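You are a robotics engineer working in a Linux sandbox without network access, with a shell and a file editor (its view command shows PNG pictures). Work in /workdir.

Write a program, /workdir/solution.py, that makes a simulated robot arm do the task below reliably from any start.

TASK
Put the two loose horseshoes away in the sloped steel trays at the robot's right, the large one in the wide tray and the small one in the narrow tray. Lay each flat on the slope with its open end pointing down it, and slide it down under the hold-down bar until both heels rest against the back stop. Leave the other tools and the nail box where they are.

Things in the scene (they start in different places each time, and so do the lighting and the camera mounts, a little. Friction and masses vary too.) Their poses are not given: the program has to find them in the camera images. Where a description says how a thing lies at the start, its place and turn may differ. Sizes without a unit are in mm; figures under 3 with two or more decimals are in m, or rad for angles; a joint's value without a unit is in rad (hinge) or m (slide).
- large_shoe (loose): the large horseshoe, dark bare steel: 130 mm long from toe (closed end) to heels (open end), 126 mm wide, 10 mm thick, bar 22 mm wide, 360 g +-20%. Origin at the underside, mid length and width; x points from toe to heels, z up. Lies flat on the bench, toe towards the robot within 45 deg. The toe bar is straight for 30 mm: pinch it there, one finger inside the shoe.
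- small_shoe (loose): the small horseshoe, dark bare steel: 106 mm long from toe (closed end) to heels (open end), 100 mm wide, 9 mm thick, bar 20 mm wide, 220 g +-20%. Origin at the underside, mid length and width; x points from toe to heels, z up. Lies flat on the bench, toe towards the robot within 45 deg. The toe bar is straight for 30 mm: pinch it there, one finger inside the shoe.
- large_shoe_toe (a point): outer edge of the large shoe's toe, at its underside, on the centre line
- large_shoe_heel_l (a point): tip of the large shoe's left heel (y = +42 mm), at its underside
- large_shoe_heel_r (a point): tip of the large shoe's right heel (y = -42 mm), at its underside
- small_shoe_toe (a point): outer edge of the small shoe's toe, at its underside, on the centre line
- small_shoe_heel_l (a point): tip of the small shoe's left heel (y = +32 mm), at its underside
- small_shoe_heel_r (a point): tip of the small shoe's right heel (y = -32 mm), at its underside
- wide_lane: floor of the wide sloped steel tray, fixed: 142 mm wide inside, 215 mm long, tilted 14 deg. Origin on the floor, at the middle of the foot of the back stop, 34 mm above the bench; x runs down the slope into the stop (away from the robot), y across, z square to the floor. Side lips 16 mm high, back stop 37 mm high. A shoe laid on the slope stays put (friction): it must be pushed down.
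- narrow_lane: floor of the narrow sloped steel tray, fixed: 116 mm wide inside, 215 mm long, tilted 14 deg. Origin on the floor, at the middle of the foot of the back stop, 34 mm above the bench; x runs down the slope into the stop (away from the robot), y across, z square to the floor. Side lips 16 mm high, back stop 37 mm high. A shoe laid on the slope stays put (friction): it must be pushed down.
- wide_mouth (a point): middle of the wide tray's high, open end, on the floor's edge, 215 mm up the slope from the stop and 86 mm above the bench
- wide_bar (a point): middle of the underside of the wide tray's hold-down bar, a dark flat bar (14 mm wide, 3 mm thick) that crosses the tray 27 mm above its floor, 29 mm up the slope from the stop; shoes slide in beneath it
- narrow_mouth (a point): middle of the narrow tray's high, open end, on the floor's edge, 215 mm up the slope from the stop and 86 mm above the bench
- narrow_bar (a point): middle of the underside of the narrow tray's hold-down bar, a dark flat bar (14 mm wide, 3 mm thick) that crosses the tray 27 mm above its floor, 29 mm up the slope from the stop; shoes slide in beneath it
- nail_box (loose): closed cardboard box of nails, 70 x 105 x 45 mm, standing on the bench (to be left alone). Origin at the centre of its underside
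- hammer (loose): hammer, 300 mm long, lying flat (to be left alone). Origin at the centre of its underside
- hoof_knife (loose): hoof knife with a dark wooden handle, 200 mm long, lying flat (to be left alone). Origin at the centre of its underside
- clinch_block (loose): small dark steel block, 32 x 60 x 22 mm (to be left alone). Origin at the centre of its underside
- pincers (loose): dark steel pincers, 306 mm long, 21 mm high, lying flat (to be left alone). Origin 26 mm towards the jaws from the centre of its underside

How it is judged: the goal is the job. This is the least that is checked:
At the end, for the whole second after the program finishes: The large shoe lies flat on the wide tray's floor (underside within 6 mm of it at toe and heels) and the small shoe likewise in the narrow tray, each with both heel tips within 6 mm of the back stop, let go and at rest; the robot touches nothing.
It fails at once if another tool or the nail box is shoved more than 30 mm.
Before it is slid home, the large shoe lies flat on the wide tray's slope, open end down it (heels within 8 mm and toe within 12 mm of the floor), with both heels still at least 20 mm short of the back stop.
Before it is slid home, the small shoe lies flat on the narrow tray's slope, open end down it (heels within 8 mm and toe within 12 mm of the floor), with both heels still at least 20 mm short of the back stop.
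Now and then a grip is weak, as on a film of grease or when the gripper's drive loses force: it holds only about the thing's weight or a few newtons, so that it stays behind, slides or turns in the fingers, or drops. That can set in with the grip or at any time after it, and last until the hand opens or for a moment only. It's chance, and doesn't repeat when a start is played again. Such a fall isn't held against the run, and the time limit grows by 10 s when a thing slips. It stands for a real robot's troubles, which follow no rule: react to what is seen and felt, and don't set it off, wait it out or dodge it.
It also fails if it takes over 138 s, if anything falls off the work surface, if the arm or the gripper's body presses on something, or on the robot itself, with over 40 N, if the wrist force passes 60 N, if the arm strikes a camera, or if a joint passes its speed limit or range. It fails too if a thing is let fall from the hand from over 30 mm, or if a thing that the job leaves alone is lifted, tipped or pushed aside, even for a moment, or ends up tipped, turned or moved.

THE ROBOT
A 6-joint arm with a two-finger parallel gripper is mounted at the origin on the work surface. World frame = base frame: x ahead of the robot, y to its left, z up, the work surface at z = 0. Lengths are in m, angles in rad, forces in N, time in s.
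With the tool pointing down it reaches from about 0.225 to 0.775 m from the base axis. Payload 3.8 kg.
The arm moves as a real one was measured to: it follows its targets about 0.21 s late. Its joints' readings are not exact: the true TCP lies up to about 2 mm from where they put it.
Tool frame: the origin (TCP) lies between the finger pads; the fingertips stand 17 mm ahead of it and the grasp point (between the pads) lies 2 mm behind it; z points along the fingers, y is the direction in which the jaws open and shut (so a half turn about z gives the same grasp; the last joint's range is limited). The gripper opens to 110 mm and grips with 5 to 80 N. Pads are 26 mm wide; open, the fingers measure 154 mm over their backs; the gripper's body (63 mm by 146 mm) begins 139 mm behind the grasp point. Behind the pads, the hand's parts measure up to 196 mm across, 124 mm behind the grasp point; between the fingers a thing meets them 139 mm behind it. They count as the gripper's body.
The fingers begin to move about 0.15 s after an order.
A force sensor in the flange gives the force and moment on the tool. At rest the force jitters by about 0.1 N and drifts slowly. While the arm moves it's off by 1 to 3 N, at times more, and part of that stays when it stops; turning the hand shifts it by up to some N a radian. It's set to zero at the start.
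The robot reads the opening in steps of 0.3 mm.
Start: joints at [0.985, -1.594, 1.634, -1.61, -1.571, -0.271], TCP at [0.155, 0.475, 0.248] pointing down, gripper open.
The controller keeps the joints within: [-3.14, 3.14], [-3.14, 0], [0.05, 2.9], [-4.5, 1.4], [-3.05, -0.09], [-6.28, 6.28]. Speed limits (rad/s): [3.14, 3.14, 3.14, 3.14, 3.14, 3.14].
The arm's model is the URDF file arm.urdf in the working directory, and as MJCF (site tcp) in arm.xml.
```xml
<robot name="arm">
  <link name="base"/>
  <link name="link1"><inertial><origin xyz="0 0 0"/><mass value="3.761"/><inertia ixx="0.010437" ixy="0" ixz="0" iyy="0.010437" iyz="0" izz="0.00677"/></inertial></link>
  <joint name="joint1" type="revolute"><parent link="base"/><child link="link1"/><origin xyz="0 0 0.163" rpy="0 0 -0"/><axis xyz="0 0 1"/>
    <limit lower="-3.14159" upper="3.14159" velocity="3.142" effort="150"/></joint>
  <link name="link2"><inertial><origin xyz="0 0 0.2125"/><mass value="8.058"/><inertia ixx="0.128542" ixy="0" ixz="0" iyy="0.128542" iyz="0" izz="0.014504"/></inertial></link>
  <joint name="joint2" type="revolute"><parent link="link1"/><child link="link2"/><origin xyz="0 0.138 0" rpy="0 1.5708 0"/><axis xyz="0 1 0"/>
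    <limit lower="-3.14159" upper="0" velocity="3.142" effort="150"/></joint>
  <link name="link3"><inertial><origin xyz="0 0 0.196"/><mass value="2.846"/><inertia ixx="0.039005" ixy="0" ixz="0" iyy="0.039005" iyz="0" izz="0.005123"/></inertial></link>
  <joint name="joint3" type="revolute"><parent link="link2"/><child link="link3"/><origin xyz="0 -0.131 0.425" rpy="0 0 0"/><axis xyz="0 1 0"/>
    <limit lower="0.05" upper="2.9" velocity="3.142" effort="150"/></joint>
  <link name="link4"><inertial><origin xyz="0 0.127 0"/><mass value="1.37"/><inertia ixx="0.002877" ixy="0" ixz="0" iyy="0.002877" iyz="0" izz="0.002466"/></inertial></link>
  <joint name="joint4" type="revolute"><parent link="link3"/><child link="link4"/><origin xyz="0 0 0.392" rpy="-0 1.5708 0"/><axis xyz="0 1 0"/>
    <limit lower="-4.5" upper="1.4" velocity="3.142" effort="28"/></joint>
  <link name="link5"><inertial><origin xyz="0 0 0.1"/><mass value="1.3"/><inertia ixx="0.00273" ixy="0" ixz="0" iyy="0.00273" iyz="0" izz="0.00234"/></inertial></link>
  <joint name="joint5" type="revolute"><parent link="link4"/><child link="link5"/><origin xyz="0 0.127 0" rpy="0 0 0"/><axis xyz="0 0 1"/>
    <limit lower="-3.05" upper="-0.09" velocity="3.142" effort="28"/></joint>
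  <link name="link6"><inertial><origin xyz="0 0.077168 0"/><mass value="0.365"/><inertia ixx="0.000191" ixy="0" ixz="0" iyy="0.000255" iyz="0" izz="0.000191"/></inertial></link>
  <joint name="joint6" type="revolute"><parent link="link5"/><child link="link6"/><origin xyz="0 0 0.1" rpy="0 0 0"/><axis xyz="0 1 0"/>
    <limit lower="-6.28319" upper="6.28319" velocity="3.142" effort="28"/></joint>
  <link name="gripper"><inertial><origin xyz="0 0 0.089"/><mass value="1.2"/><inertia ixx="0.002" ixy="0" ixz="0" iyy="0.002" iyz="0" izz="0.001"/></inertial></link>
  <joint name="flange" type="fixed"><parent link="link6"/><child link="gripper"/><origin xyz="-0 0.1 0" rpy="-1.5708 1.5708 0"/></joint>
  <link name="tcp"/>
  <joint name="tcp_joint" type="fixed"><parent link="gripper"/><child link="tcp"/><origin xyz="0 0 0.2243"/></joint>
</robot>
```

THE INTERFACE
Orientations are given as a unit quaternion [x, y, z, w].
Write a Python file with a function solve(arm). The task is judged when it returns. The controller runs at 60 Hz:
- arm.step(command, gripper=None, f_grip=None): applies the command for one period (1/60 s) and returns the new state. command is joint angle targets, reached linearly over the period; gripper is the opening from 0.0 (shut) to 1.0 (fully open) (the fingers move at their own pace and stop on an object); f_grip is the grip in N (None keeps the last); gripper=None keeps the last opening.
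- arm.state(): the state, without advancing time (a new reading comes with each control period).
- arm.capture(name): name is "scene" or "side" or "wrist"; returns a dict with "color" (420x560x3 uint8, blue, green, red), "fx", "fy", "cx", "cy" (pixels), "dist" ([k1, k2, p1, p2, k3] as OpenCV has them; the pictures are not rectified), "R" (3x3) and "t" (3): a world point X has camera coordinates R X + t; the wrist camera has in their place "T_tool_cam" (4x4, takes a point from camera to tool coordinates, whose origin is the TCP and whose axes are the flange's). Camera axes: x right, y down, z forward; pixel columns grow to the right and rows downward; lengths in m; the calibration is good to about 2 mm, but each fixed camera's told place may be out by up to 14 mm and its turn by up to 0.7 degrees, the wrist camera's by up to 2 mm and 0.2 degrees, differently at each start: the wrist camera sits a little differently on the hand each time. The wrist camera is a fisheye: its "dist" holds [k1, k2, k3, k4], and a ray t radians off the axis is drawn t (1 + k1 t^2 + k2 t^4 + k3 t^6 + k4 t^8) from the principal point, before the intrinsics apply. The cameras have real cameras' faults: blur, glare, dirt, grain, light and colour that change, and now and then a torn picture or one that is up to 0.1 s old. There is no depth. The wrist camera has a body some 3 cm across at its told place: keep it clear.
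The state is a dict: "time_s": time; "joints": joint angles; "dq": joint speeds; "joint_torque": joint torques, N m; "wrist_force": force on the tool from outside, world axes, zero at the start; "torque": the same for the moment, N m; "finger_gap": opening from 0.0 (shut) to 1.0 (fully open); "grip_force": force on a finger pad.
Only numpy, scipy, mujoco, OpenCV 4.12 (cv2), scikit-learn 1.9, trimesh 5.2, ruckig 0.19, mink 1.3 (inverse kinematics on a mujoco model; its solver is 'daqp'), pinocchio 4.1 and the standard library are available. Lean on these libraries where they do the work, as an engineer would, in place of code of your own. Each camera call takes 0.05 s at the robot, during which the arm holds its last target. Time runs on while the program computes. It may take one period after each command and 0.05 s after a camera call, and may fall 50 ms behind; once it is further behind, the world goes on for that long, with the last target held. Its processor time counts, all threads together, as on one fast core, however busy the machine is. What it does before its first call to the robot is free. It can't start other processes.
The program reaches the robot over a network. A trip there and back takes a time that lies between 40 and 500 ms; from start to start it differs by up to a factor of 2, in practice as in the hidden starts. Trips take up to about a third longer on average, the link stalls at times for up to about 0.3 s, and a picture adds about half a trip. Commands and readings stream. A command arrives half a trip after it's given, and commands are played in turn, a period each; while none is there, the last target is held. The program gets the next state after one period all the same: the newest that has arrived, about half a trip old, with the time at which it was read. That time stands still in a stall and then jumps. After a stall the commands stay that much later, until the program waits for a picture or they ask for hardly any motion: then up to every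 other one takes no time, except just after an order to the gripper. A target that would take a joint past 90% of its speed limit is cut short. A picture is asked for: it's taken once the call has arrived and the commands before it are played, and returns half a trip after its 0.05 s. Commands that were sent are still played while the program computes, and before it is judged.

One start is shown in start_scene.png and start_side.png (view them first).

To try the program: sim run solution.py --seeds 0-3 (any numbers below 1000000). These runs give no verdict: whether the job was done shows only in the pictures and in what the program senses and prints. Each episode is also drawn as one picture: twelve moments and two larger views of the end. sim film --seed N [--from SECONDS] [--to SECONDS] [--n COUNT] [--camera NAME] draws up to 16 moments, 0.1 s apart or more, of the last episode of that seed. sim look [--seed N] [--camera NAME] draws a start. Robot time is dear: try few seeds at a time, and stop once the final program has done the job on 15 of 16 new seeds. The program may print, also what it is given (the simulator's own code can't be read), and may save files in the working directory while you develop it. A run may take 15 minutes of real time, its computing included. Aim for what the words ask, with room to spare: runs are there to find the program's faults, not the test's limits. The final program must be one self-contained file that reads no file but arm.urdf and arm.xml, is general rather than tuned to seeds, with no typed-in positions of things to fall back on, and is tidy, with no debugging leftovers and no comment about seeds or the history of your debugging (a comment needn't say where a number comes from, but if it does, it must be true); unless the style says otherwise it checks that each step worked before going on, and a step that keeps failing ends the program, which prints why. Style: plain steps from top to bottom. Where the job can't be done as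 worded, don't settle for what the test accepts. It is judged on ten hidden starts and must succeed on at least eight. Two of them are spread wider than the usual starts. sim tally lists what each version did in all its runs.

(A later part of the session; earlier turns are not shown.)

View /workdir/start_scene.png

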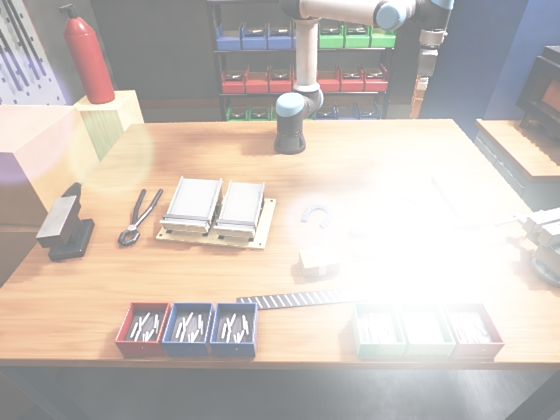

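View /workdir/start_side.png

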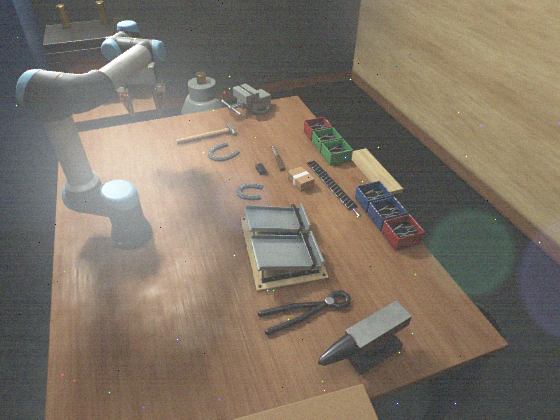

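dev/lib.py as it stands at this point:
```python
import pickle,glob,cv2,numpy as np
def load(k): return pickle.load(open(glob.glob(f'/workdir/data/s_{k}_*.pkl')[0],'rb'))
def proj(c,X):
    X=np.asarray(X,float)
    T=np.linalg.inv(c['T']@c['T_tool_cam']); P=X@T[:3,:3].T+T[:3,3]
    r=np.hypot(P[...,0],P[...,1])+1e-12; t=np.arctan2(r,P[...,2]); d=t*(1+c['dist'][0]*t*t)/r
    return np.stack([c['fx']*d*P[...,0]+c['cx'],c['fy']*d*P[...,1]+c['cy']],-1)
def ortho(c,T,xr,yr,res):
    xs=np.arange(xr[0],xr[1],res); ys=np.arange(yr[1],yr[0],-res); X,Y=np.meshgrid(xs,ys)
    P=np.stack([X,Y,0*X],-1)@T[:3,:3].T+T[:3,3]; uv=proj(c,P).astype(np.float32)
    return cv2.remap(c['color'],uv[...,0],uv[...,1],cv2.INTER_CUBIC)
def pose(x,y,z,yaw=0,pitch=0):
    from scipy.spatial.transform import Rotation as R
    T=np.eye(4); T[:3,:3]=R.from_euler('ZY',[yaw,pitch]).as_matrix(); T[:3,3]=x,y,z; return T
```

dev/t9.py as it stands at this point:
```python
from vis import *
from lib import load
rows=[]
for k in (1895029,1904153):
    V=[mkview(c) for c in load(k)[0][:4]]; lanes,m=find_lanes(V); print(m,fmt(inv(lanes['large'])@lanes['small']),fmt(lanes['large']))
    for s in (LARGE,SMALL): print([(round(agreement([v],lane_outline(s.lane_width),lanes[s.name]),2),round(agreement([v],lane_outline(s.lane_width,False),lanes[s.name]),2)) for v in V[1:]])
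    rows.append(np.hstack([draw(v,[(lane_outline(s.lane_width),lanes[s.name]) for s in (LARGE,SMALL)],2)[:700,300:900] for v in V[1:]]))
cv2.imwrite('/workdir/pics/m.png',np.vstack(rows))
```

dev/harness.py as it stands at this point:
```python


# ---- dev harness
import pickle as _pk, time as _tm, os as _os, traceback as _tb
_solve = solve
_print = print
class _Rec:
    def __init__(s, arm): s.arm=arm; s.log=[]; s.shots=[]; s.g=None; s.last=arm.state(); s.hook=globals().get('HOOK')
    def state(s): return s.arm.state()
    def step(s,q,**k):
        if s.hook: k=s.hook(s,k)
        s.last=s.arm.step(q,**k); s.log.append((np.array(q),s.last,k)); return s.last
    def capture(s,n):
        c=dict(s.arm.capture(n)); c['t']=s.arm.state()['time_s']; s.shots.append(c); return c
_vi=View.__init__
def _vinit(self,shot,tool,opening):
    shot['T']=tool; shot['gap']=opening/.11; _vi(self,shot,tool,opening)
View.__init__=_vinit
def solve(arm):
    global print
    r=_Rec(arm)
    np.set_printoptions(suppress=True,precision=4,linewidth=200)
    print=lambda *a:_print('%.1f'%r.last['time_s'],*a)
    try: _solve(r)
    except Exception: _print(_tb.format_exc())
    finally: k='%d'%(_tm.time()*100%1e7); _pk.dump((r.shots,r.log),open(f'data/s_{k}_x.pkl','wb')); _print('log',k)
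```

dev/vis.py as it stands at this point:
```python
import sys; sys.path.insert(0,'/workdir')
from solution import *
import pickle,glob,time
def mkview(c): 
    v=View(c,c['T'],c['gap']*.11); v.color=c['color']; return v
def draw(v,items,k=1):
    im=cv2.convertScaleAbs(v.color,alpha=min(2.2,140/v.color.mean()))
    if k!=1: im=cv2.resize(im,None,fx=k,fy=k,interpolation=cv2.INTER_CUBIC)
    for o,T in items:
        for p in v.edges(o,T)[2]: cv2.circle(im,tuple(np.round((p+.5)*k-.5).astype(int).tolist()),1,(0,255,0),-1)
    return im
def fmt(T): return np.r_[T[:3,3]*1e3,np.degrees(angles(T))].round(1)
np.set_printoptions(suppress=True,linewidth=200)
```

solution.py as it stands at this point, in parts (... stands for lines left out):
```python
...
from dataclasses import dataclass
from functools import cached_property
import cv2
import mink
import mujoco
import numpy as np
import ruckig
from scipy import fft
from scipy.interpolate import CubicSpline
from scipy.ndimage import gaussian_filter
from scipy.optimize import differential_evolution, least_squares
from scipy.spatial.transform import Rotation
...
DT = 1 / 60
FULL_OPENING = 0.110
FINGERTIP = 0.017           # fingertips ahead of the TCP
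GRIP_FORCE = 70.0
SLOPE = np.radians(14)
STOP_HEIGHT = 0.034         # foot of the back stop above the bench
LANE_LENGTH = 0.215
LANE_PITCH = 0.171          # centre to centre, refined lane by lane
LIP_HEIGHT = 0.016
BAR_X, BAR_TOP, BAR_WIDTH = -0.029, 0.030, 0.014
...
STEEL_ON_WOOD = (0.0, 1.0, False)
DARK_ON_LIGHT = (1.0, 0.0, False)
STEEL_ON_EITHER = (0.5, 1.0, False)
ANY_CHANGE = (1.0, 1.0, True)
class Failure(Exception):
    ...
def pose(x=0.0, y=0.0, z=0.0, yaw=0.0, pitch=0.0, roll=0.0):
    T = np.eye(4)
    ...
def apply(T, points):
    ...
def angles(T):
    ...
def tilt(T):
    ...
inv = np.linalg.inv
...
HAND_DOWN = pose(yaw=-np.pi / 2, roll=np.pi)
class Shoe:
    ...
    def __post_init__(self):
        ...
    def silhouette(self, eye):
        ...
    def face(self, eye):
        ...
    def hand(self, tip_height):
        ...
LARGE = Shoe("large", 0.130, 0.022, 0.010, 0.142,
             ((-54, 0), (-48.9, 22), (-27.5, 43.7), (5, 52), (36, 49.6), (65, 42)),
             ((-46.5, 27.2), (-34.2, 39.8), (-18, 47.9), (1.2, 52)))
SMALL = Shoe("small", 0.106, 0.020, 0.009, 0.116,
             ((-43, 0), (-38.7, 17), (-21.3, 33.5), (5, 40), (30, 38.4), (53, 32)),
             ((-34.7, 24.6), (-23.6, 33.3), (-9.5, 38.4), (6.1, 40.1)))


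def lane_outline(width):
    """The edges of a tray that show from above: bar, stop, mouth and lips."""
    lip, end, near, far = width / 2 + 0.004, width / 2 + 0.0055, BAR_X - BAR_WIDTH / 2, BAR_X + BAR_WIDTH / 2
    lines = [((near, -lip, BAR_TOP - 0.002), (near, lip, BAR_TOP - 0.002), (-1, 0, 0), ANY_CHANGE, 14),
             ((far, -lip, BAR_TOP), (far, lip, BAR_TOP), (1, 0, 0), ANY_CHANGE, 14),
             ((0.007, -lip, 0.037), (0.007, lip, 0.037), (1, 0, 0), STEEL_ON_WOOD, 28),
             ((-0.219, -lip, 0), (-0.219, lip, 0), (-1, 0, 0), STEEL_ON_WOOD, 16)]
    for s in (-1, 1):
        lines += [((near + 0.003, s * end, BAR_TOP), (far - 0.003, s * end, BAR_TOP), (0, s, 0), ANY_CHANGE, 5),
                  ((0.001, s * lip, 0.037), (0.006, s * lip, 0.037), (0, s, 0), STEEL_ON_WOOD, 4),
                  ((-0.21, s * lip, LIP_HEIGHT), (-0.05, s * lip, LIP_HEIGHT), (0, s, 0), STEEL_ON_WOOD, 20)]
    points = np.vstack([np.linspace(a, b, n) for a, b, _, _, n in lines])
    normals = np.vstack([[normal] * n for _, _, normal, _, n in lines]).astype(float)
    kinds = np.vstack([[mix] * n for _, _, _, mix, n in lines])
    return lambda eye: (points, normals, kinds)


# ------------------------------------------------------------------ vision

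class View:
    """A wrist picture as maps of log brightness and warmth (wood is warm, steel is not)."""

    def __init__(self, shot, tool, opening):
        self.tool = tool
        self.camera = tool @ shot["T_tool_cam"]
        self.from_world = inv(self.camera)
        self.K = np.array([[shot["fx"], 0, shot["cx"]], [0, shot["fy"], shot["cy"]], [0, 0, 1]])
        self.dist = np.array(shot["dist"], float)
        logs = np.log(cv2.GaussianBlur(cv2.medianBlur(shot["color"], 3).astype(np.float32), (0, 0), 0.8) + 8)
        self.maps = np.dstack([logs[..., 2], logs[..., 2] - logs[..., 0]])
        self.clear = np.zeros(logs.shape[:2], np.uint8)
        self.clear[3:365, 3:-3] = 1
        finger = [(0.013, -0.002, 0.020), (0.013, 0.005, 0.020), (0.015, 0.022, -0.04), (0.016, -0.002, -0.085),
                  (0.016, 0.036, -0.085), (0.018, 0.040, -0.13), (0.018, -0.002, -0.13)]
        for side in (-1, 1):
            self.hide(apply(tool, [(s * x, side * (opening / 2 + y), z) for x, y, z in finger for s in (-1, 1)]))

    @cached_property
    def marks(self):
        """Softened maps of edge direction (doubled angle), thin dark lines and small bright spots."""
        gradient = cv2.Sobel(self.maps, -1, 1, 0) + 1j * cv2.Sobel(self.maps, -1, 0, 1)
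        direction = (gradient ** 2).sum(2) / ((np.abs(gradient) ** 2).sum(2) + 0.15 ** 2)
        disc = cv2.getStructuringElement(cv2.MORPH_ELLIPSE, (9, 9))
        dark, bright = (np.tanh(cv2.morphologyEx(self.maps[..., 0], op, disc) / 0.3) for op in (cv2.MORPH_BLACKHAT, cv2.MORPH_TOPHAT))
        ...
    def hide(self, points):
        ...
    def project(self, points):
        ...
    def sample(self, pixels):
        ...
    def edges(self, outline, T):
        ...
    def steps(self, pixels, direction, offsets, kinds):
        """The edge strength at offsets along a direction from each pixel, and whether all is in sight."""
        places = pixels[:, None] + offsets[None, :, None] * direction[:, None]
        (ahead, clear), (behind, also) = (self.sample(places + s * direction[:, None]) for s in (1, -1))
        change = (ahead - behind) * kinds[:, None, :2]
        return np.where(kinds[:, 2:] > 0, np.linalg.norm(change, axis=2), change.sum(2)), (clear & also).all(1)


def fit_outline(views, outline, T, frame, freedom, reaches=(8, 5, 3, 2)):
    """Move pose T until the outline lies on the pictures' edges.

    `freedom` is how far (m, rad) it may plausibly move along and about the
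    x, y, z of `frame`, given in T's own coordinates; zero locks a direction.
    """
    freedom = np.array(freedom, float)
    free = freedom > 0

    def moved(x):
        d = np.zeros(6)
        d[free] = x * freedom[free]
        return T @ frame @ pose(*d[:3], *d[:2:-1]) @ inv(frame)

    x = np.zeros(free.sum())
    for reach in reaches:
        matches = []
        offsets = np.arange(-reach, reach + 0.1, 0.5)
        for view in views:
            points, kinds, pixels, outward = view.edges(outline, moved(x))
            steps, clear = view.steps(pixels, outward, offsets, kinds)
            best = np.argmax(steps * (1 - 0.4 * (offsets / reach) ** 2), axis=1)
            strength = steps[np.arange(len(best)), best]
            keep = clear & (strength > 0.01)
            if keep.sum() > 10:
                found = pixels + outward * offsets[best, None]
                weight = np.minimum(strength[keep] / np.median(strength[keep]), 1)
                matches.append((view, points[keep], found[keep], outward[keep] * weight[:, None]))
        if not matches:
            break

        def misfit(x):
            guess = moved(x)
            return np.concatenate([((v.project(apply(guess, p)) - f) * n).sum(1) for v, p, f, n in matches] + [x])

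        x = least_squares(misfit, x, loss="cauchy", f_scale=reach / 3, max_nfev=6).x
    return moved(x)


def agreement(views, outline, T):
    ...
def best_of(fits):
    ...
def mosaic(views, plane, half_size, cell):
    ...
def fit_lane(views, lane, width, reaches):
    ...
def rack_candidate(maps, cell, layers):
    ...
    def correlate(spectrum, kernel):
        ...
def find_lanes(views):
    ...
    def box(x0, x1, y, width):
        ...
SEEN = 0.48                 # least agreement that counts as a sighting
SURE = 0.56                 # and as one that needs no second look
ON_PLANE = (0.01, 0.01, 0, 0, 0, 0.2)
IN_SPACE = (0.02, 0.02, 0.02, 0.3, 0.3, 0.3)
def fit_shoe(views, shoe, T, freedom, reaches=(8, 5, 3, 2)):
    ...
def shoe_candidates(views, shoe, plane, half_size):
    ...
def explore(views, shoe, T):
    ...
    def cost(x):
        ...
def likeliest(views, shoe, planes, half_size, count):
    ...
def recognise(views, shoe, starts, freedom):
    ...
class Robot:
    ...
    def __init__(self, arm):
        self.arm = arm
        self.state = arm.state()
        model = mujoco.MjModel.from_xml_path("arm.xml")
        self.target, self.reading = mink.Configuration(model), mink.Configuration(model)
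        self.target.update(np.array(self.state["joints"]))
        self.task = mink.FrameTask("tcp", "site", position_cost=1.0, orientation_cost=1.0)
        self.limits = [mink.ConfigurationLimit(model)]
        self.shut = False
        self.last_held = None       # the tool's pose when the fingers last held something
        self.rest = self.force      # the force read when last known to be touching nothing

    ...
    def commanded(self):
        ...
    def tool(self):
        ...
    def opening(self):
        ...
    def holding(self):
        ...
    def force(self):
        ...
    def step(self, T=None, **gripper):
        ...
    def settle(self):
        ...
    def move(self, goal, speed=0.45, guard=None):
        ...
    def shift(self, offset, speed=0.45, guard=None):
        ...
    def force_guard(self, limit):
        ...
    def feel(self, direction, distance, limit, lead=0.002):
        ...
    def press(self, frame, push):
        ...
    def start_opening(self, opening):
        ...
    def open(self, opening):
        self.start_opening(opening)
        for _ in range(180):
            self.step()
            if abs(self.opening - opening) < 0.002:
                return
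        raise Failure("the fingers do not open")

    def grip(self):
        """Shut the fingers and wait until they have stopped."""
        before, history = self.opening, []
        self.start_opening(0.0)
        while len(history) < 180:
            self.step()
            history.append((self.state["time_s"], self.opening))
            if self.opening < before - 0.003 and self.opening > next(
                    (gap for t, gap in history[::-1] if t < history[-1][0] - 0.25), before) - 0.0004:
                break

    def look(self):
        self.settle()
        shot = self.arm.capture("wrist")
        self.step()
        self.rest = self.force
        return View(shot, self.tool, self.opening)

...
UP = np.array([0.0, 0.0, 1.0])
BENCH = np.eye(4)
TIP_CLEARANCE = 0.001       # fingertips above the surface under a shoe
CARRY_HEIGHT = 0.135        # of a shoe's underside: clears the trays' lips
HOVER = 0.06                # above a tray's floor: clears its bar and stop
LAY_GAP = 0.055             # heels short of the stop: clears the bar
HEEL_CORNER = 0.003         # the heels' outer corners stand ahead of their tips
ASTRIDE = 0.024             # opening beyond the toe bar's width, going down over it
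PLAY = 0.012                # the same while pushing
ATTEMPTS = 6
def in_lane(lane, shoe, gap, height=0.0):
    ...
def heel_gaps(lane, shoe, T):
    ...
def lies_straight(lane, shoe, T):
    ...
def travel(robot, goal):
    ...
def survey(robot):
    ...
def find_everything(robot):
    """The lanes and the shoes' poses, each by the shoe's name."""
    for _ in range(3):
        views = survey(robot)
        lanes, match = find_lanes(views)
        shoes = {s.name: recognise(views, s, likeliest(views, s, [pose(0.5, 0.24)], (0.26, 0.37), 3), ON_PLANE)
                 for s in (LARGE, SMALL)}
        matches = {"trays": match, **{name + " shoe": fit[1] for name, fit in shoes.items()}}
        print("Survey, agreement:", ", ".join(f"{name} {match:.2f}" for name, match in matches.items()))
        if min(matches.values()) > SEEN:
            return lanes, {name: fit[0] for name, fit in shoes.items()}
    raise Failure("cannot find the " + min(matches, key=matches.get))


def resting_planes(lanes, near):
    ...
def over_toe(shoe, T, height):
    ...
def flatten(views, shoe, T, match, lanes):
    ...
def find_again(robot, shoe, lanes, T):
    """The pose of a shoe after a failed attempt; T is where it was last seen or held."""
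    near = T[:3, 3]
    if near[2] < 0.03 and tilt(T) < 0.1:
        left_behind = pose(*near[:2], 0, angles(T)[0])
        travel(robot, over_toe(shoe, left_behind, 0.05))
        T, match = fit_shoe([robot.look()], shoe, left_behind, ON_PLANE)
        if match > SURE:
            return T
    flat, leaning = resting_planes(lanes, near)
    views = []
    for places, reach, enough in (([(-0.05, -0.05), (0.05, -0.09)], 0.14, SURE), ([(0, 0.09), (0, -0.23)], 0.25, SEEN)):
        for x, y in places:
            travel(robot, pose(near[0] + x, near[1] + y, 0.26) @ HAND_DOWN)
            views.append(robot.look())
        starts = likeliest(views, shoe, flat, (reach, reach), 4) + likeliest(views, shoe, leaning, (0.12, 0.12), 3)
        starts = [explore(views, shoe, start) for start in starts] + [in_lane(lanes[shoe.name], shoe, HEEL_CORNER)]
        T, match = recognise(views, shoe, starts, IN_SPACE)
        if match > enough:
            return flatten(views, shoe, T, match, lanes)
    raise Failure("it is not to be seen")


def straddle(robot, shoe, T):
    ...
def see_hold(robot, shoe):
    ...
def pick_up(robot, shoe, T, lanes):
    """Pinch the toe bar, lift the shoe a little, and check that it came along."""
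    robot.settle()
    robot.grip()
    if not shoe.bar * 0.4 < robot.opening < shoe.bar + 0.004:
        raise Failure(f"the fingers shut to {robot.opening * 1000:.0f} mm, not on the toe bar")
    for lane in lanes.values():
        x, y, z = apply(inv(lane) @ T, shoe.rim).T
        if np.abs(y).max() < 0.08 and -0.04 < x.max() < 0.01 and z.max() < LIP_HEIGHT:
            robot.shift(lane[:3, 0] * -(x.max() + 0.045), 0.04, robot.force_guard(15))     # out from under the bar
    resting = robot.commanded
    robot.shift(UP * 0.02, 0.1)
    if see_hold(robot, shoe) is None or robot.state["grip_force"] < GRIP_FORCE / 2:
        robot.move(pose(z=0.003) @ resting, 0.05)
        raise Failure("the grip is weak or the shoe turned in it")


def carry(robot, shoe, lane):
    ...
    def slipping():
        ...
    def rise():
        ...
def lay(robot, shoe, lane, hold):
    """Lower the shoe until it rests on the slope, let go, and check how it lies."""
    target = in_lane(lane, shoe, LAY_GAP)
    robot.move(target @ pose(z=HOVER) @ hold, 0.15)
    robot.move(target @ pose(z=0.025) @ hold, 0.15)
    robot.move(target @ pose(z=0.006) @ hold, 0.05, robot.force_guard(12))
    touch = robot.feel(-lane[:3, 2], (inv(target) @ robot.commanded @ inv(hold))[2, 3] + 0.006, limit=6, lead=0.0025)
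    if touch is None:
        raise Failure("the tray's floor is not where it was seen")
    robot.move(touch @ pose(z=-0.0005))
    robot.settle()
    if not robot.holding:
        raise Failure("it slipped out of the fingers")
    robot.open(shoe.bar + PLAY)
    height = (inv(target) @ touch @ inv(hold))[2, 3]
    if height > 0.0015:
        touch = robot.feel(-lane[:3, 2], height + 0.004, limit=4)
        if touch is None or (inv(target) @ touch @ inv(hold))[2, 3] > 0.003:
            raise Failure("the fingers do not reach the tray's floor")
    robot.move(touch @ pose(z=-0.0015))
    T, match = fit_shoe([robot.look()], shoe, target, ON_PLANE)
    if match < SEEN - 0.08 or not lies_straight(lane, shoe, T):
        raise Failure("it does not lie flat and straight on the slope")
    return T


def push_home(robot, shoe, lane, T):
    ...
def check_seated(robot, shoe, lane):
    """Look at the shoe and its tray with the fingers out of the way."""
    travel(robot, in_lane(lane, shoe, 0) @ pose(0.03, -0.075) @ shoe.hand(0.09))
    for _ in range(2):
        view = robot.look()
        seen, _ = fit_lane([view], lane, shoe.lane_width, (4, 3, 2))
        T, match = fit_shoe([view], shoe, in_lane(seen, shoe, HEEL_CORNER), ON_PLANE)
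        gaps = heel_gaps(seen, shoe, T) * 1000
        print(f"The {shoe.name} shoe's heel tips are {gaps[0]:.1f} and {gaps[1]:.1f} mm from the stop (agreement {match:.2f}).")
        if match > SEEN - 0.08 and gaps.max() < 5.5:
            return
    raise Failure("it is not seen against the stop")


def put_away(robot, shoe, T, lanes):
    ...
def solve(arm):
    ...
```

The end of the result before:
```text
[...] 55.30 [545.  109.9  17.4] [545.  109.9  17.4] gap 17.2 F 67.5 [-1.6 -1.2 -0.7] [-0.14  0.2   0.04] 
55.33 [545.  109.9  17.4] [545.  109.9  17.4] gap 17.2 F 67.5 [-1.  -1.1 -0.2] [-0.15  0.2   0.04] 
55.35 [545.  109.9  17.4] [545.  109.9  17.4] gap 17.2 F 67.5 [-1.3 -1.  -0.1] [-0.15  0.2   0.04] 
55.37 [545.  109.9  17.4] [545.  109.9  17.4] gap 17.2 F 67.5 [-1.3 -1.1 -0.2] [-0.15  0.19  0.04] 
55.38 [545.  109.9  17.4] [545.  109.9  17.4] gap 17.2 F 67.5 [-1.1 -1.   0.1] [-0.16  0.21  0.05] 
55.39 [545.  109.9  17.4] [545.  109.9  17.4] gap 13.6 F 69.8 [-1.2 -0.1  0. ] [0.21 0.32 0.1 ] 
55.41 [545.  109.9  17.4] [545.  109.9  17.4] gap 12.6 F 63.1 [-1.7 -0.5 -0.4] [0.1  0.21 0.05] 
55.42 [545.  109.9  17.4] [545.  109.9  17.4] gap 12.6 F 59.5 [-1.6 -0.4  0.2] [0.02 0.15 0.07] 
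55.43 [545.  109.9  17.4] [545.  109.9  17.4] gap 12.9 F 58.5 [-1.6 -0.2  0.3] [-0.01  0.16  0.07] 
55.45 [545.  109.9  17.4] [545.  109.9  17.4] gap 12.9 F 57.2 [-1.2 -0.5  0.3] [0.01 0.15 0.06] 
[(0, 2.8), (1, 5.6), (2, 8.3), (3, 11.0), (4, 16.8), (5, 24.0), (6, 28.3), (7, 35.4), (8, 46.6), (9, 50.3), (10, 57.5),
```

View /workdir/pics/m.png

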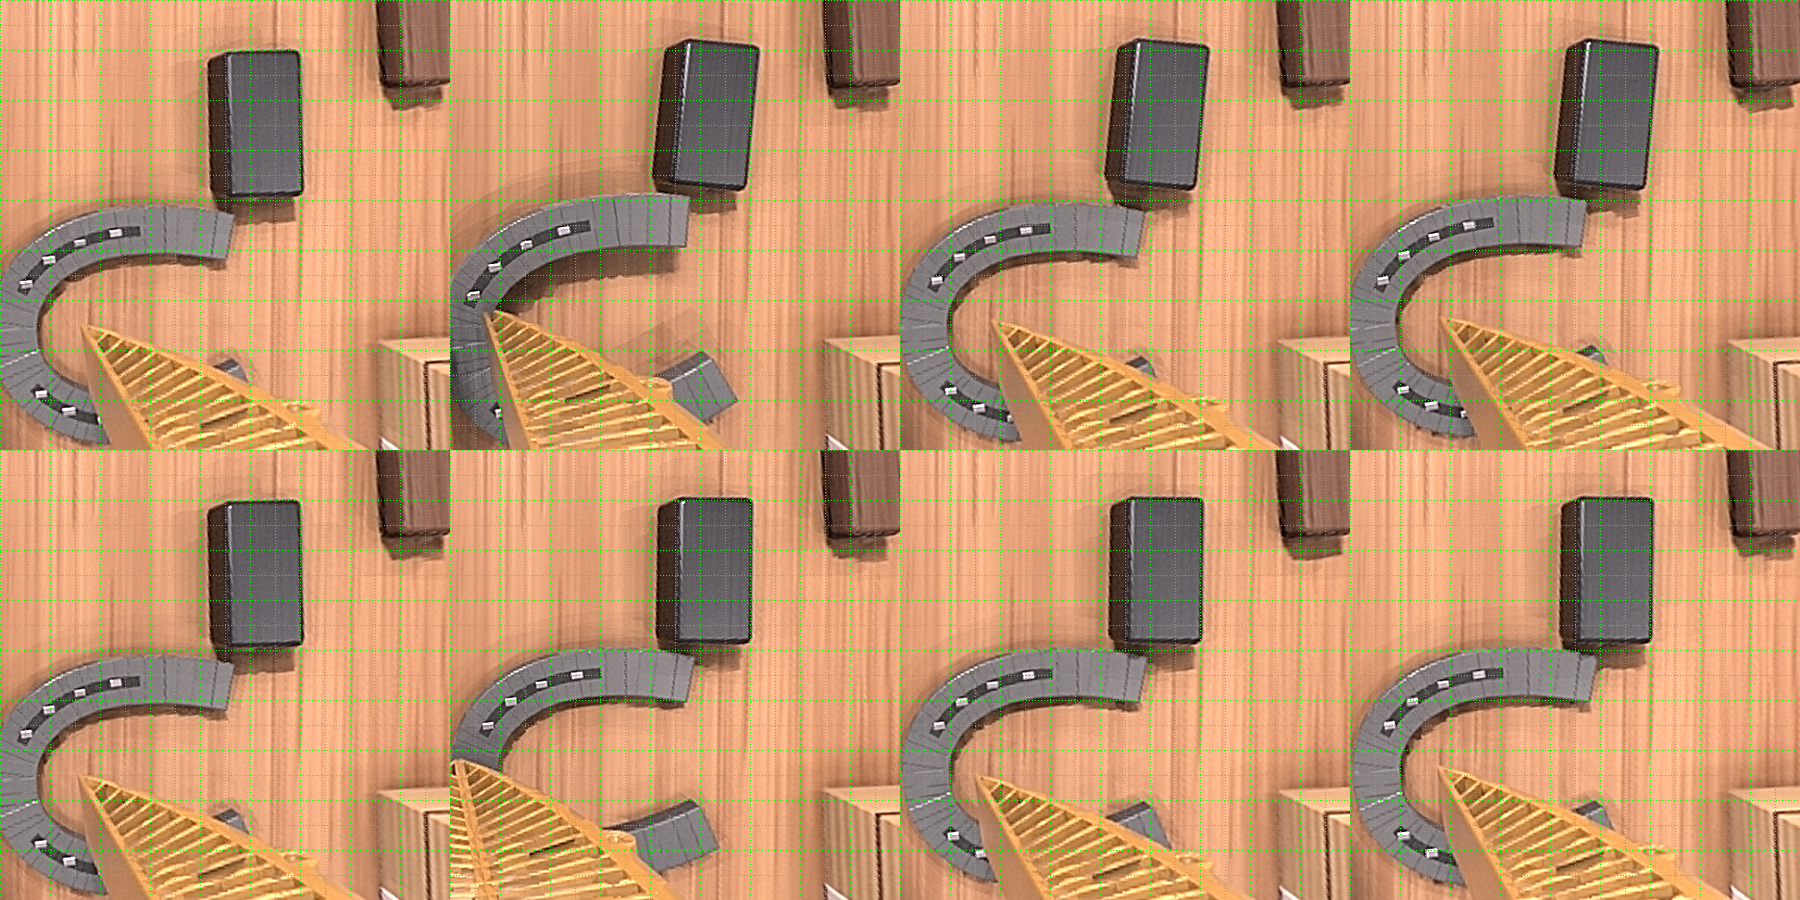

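```bash
cd /workdir; cat > dev/t13.py <<'EOF'
from vis import *
from lib import load,ortho
K={2:1786489,3:1904153,4:1827021,5:1909909,6:1831662,7:1947646,8:1906947,9:1998353,10:1943747,11:1997374,12:1993607}
P=np.array([[0,0,1,-.013],[-1,0,0,0],[0,-1,0,0],[0,0,0,1.]])  # plane x=-13: u=-y, v=-z
rows=[]
for sd,k in K.items():
    sh=load(k)[0][:4]; out=[]
    for c in sh[:1]:
        im=np.hstack([ortho(c,c['T']@P,xr,(-.03,.05),.0004)[::-1] for xr in ((-.085,-.04),(.04,.085))])
        im=cv2.convertScaleAbs(im,alpha=130/im.mean()); im=cv2.resize(im,None,fx=2,fy=2,interpolation=cv2.INTER_CUBIC); im[15::50,::5]=(0,255,0); im[::5,[150,301]]=(0,255,0); cv2.putText(im,str(sd),(200,30),0,1,(255,0,0),2); rows.append(im)
rows.append(rows[0]*0)
cv2.imwrite('/workdir/pics/m.png',np.vstack([np.hstack(rows[i:i+4]) for i in (0,4,8)]))
EOF
python dev/t13.py
```

View /workdir/pics/m.png

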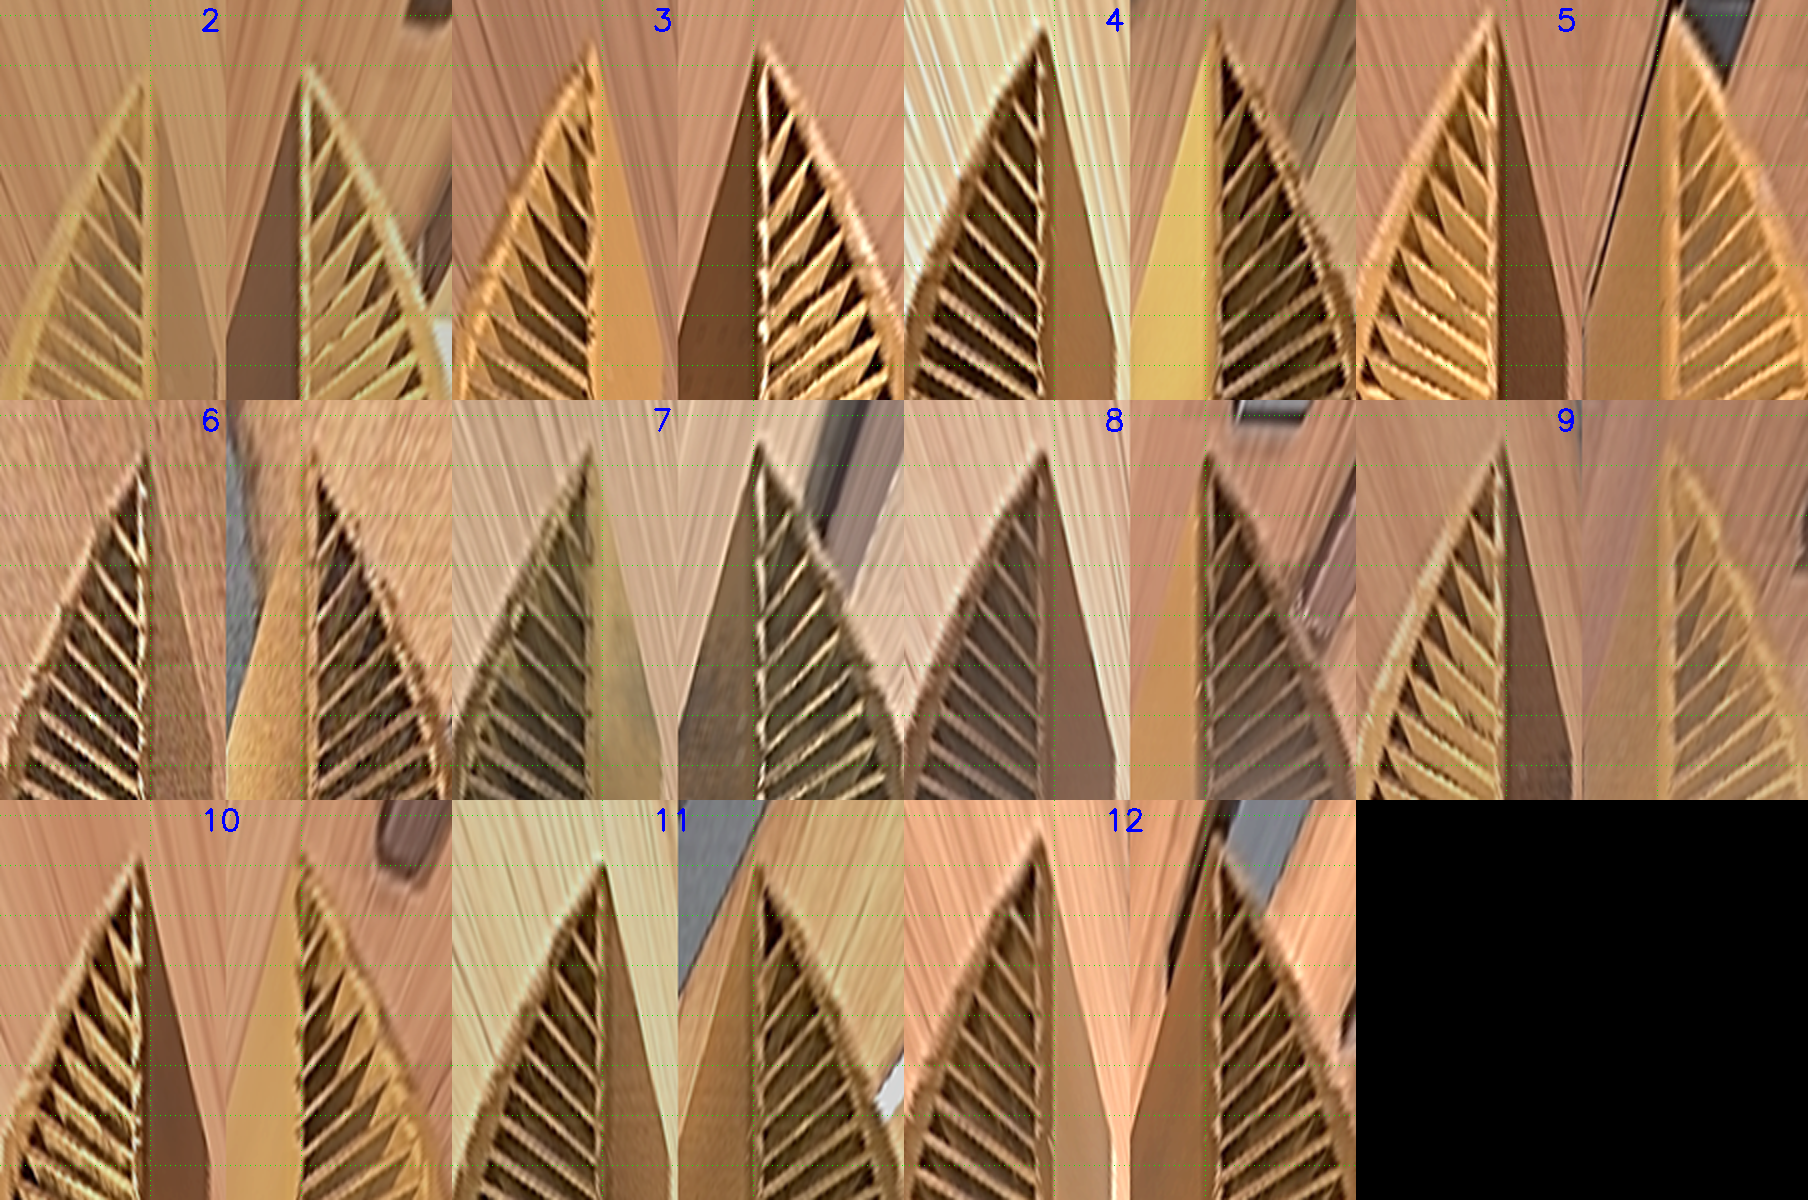

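```bash
cd /workdir; cat > dev/t14.py <<'EOF'
from vis import *
from lib import load,ortho
K={2:1786489,3:1904153,4:1827021,5:1909909,6:1831662,7:1947646,8:1906947,9:1998353,10:1943747,11:1997374,12:1993607}
tip=dict(zip(K,(65,42,28,12,50,42,50,45,55,58,33)))
P=np.array([[0,0,1,-.013],[-1,0,0,0],[0,-1,0,0],[0,0,0,1.]])
acc=0;acw=0
for sd,k in K.items():
    for c in load(k)[0][:4]:
        c=dict(c); c['T_tool_cam']=pose((65-tip[sd])/5*.31e-3)@c['T_tool_cam']
        l,r=[np.log(ortho(c,c['T']@P,xr,(-.03,.05),.0002)[::-1].astype(np.float32)+8) for xr in ((-.095,-.03),(.03,.095))]
        l=l[:,:325][:,::-1]; r=r[:,:325]
        for im in (l,r): acc=acc+im; acw=acw+im[...,2]-im[...,0]
a=cv2.normalize(np.exp(acc/88),None,0,255,cv2.NORM_MINMAX).astype(np.uint8); w=cv2.cvtColor(cv2.normalize(acw,None,0,255,cv2.NORM_MINMAX).astype(np.uint8),cv2.COLOR_GRAY2BGR)
ims=[cv2.resize(i,None,fx=2,fy=2) for i in (a,w)]
for im in ims: im[::100,::5]=(0,255,0); im[::5,50::100]=(0,255,0)
cv2.imwrite('/workdir/pics/m.png',np.hstack(ims))
for z in (14,10,5,0,-5,-10,-15,-20,-25,-30):
    row=cv2.GaussianBlur(acw,(0,0),2)[int((30-z)*5)]; g=np.gradient(row); print(z,30+np.argmin(g)/5-55,30+np.argmax(g)/5-55)
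EOF
python dev/t14.py
```

View /workdir/pics/m.png

```text
14 1.3999999999999986 -1.2000000000000028
10 2.799999999999997 -1.7999999999999972
5 4.799999999999997 1.6000000000000014
0 3.799999999999997 1.6000000000000014
-5 9.200000000000003 2.3999999999999986
-10 11.400000000000006 8.0
-15 10.400000000000006 4.200000000000003
-20 6.600000000000001 1.6000000000000014
-25 10.400000000000006 9.0
-30 18.799999999999997 17.400000000000006
```

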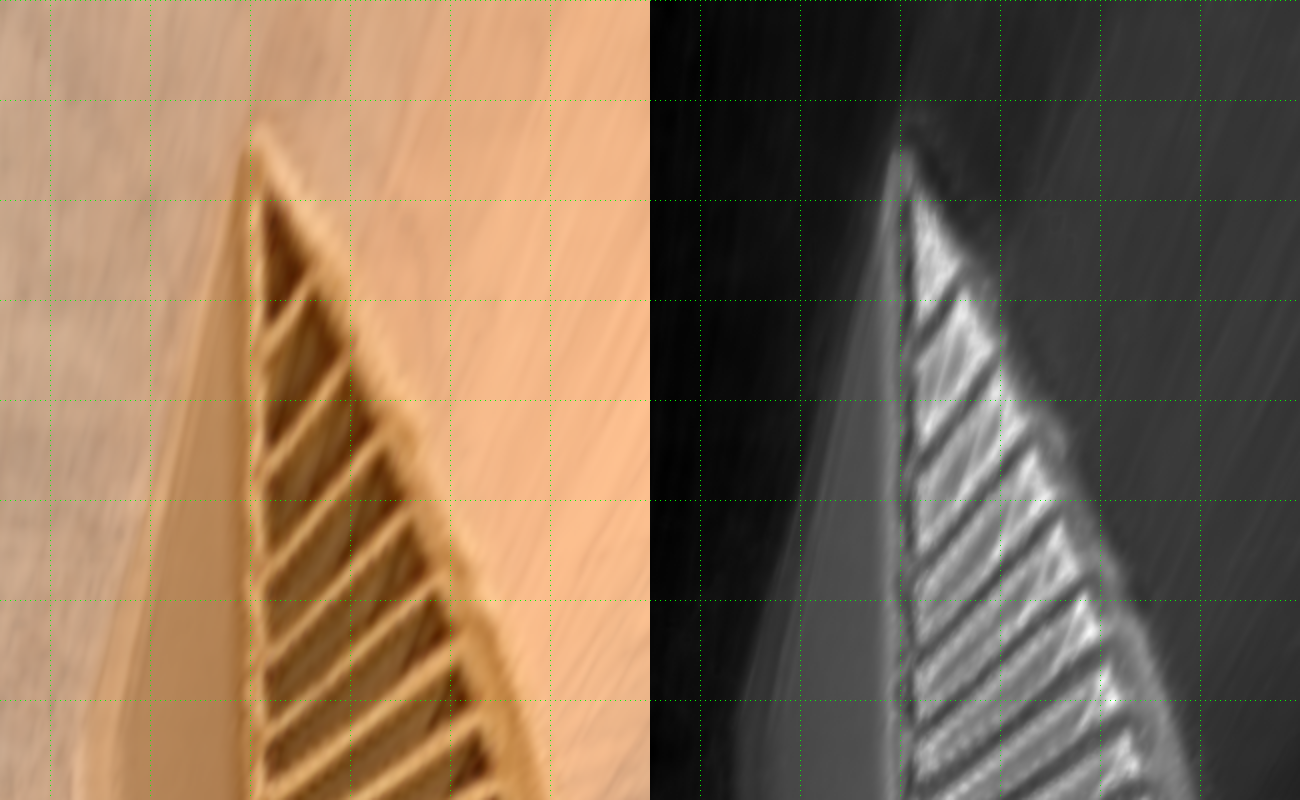

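```bash
cd /workdir; python - <<'EOF'
s=open('solution.py').read()
s=s.replace('''        self.tool = tool
        self.camera = tool @ shot["T_tool_cam"]
        self.from_world = inv(self.camera)
''','''        self.tool, self.opening, self.told_mount = tool, opening, shot["T_tool_cam"]
        self.remount(mount_error)
''').replace("def __init__(self, shot, tool, opening):","def __init__(self, shot, tool, opening, mount_error):")
s=s.replace('''    @cached_property
''','''    def remount(self, mount_error):
        self.camera = self.tool @ pose(*mount_error) @ self.told_mount
        self.from_world = inv(self.camera)

    @cached_property
''')
s=s.replace('''def fit_outline(''','''def find_mount_error(views):
    """How far the camera sits from its told place along the tool's x and y, from the ribs of the open fingers."""
    ribs = np.array([np.linspace(a, b, 8) for a, b in FINGER_RIBS])
    walls = np.vstack([np.linspace((0.9, 14), (0.9, -48), 20), FINGER_BACK])
    pockets = np.vstack([(ribs[1:, 1:-1] + ribs[:-1, 1:-1]).reshape(-1, 2) / 2, np.linspace((2.2, 7), (3.5, 3), 6)])
    errors = np.mgrid[-0.004:0.004:41j, -0.004:0.004:41j, 0:1].reshape(3, -1).T

    def brightness(view, part):
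        points = [(-0.013, side * (view.opening / 2 + y / 1000), z / 1000) for y, z in part for side in (-1, 1)]
        return view.sample(view.project(apply(view.tool, points - errors[:, None])))[0][..., 0].mean(1)

    contrast = sum(brightness(v, ribs.reshape(-1, 2)) + brightness(v, walls) - 2 * brightness(v, pockets) for v in views)
    return errors[np.argmax(contrast)]


def fit_outline(''')
s=s.replace('''def lane_outline(''','''# A finger's side as (mm out from the pad, mm ahead of the TCP): the ends of its ribs, and its back.
FINGER_RIBS = (((1.5, -3.8), (7, 3.8)), ((1.8, -17.2), (10, -4.5)), ((1.8, -28.2), (13.5, -12.8)),
               ((1.8, -36.8), (16.2, -21)), ((1.8, -43.2), (18.8, -27.8)), ((2, -49.5), (21.5, -33.8)))
FINGER_BACK = np.vstack([np.linspace((1.2, 15), (14.5, -11), 12), np.linspace((16, -15), (25.5, -41), 12)])


def lane_outline(''')
s=s.replace("return View(shot, self.tool, self.opening)","return View(shot, self.tool, self.opening, self.mount_error)")
s=s.replace("        self.shut = False\n","        self.mount_error = np.zeros(3)\n        self.shut = False\n")
s=s.replace('''        lanes, match = find_lanes(views)
''','''        error = find_mount_error(views)
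        robot.mount_error = robot.mount_error + error
        for view in views:
            view.remount(robot.mount_error)
        lanes, match = find_lanes(views)
''')
a=s.index("    def grip(self):"); b=s.index("    def look(")
s=s[:a]+'''    def grip(self, width):
        """Shut the fingers on a bar, slowly so as not to flick it, and wait until they have stopped."""
        for opening in np.arange(min(self.opening, width + 0.016), width - 0.006, -0.025 * DT):
            self.step(gripper=opening / FULL_OPENING)
        self.start_opening(0.0)
        for _ in range(100):
            self.step()
            if self.state["grip_force"] > 0.8 * GRIP_FORCE or self.opening < 0.004:
                return

'''+s[b:]
s=s.replace("    robot.settle()\n    robot.grip()\n","    robot.settle()\n    robot.grip(shoe.bar)\n")
s=s.replace("@ pose(0.03, -0.075) @ shoe.hand(0.09)","@ pose(0.0, -0.07) @ shoe.hand(0.085)")
s=s.replace('''            travel(robot, pose(near[0] + x, near[1] + y, 0.26) @ HAND_DOWN)
''','''            place = near[:2] + (x, y)
            travel(robot, pose(*place * min(1, 0.72 / np.linalg.norm(place)), 0.26) @ HAND_DOWN)
''')
open('solution.py','w').write(s)
h=open('dev/harness.py').read()
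h=h.replace("def _vinit(self,shot,tool,opening):","def _vinit(self,shot,tool,opening,e):").replace("_vi(self,shot,tool,opening)","shot['e']=e; _vi(self,shot,tool,opening,e)")
h+='''
_sh=see_hold
def see_hold(robot,shoe):
    e=_sh(robot,shoe); print('hold',None if e is None else (e[:2,3]*1e3,np.degrees(angles(e))[0]),robot.opening,robot.state['grip_force'],robot.mount_error); return e
'''
open('dev/harness.py','w').write(h)
v=open('dev/vis.py').read().replace("c['gap']*.11)","c['gap']*.11,c.get('e',np.zeros(3)))"); open('dev/vis.py','w').write(v)
EOF
cat > dev/t15.py <<'EOF'
from vis import *
from lib import load
K={2:1786489,3:1904153,4:1827021,5:1909909,6:1831662,7:1947646,8:1906947,9:1998353,10:1943747,11:1997374,12:1993607}
tip=dict(zip(K,(65,42,28,12,50,42,50,45,55,58,33)))
for sd,k in K.items():
    V=[mkview(c) for c in load(k)[0][:4]]; t=time.process_time(); e=find_mount_error(V); t=time.process_time()-t
    print(sd,'hand %.1f'%((65-tip[sd])/5*.31),(e*1e3).round(1),[(find_mount_error([v])*1e3).round(1)[:2].tolist() for v in V],'%.2f'%t)
for k in (0,1): print([(find_mount_error([mkview(c)])*1e3).round(1)[:2].tolist() for c in load(k)[0][2:6]])
EOF
python dev/t15.py; cat solution.py dev/harness.py > dev/try.py; sim run dev/try.py --seeds 5,4
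```

```text
2 hand 0.0 [0.  0.4 0. ] [[-0.2, 0.6], [-0.2, 0.4], [0.0, 0.4], [0.0, 0.4]] 0.39
3 hand 1.4 [0.8 0.6 0. ] [[0.8, 0.8], [0.8, 0.8], [0.8, 0.6], [0.8, 0.6]] 0.30
4 hand 2.3 [ 2.6 -0.6  0. ] [[2.6, -0.4], [2.6, -0.4], [2.6, -0.4], [2.6, -0.8]] 0.41
5 hand 3.3 [ 3.  -0.4  0. ] [[2.8, -0.6], [3.0, -0.4], [3.0, -0.4], [3.0, -0.2]] 0.42
6 hand 0.9 [ 1.  -0.2  0. ] [[1.0, 0.2], [1.0, -0.2], [1.0, -0.2], [0.8, -0.6]] 0.40
7 hand 1.4 [1. 0. 0.] [[1.4, -0.4], [1.0, 0.0], [1.0, 0.0], [0.8, 0.0]] 0.41
8 hand 0.9 [ 1.  -0.8  0. ] [[1.4, -1.0], [1.2, -0.8], [1.0, -0.8], [0.8, -0.8]] 0.43
9 hand 1.2 [ 1.2 -0.4  0. ] [[1.0, -0.8], [1.0, -0.6], [1.2, -0.4], [1.2, -0.2]] 0.48
10 hand 0.6 [ 0.6 -2.8  0. ] [[0.6, -2.8], [0.6, -2.8], [0.4, -2.8], [0.6, -2.8]] 0.42
11 hand 0.4 [0.4 0.4 0. ] [[0.4, 0.4], [0.4, 0.4], [0.4, 0.4], [0.4, 0.4]] 0.39
12 hand 2.0 [ 2.  -0.6  0. ] [[2.0, -0.6], [2.2, -0.6], [2.2, -0.6], [2.2, -0.6]] 0.46
[[-0.4, -1.2], [-0.2, -1.4], [-0.4, -1.2], [-0.2, -1.2]]
[[0.8, -2.0], [0.4, -2.8], [0.2, -3.0], [0.2, -3.0]]
seed 5: ran (98.02 s, 1.39 s of it while the program computed)
  peaks (forces smoothed over 0.04 s; joint_speed as a share of its limit): {'wrist_N': 27.04, 'joint_speed': 0.36}
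  printed:
    11.1 Survey, agreement: trays 0.82, large shoe 0.74, small shoe 0.71
    26.0 The large shoe, attempt 1: it slipped out of the fingers.
    38.4 hold (array([-0.593 , -0.5207]), np.float64(1.4871468103666452)) 0.014585701357466063 72.88987322426692 [ 0.003  -0.0004  0.    ]
    42.8 hold (array([ 0.059 , -0.5871]), np.float64(2.2787589199040283)) 0.014585701357466063 72.85414905041762 [ 0.003  -0.0004  0.    ]
    60.4 The large shoe's heel tips are 1.2 and 1.4 mm from the stop (agreement 0.61).
    72.0 hold (array([-0.0429, -0.393 ]), np.float64(1.1953784248961699)) 0.011602262443438914 73.73538698949005 [ 0.003  -0.0004  0.    ]
    76.2 hold (array([ 0.6516, -0.4784]), np.float64(0.5085847394594968)) 0.011602262443438914 73.70748203358971 [ 0.003  -0.0004  0.    ]
    93.8 The small shoe's heel tips are 1.4 and 1.4 mm from the stop (agreement 0.62).
    96.3 The large shoe's heel tips are 1.1 and 1.5 mm from the stop (agreement 0.62).
    96.3 Both shoes are put away.
    log 2077432
seed 4: ran (81.07 s, 1.53 s of it while the program computed)
  peaks (forces smoothed over 0.04 s; joint_speed as a share of its limit): {'wrist_N': 26.96, 'joint_speed': 0.35}
  printed:
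    10.5 Survey, agreement: trays 0.84, large shoe 0.71, small shoe 0.73
    23.3 hold (array([-0.536 , -0.1121]), np.float64(-0.4974452399586702)) 0.018895113122171948 65.47274658456445 [ 0.0026 -0.0004  0.    ]
    27.5 hold (array([-0.4775,  0.155 ]), np.float64(-0.7656813567768427)) 0.018895113122171948 65.46417125500739 [ 0.0026 -0.0004  0.    ]
    44.4 The large shoe's heel tips are 0.9 and 0.8 mm from the stop (agreement 0.56).
    56.2 hold (array([-1.067 , -0.3048]), np.float64(0.3716376106883619)) 0.017569140271493214 58.07446410879493 [ 0.0026 -0.0004  0.    ]
    60.6 hold (array([-1.2291, -0.1995]), np.float64(0.22108848167493425)) 0.017569140271493214 58.042603991925716 [ 0.0026 -0.0004  0.    ]
    77.1 The small shoe's heel tips are 1.8 and 2.0 mm from the stop (agreement 0.62).
    79.4 The large shoe's heel tips are 1.0 and 0.7 mm from the stop (agreement 0.57).
    79.4 Both shoes are put away.
    log 2069488
seed 4 drawn, picture: /workdir/pics/film_19_4.png
seed 5 drawn, picture: /workdir/pics/film_19_5.png
2 run
```

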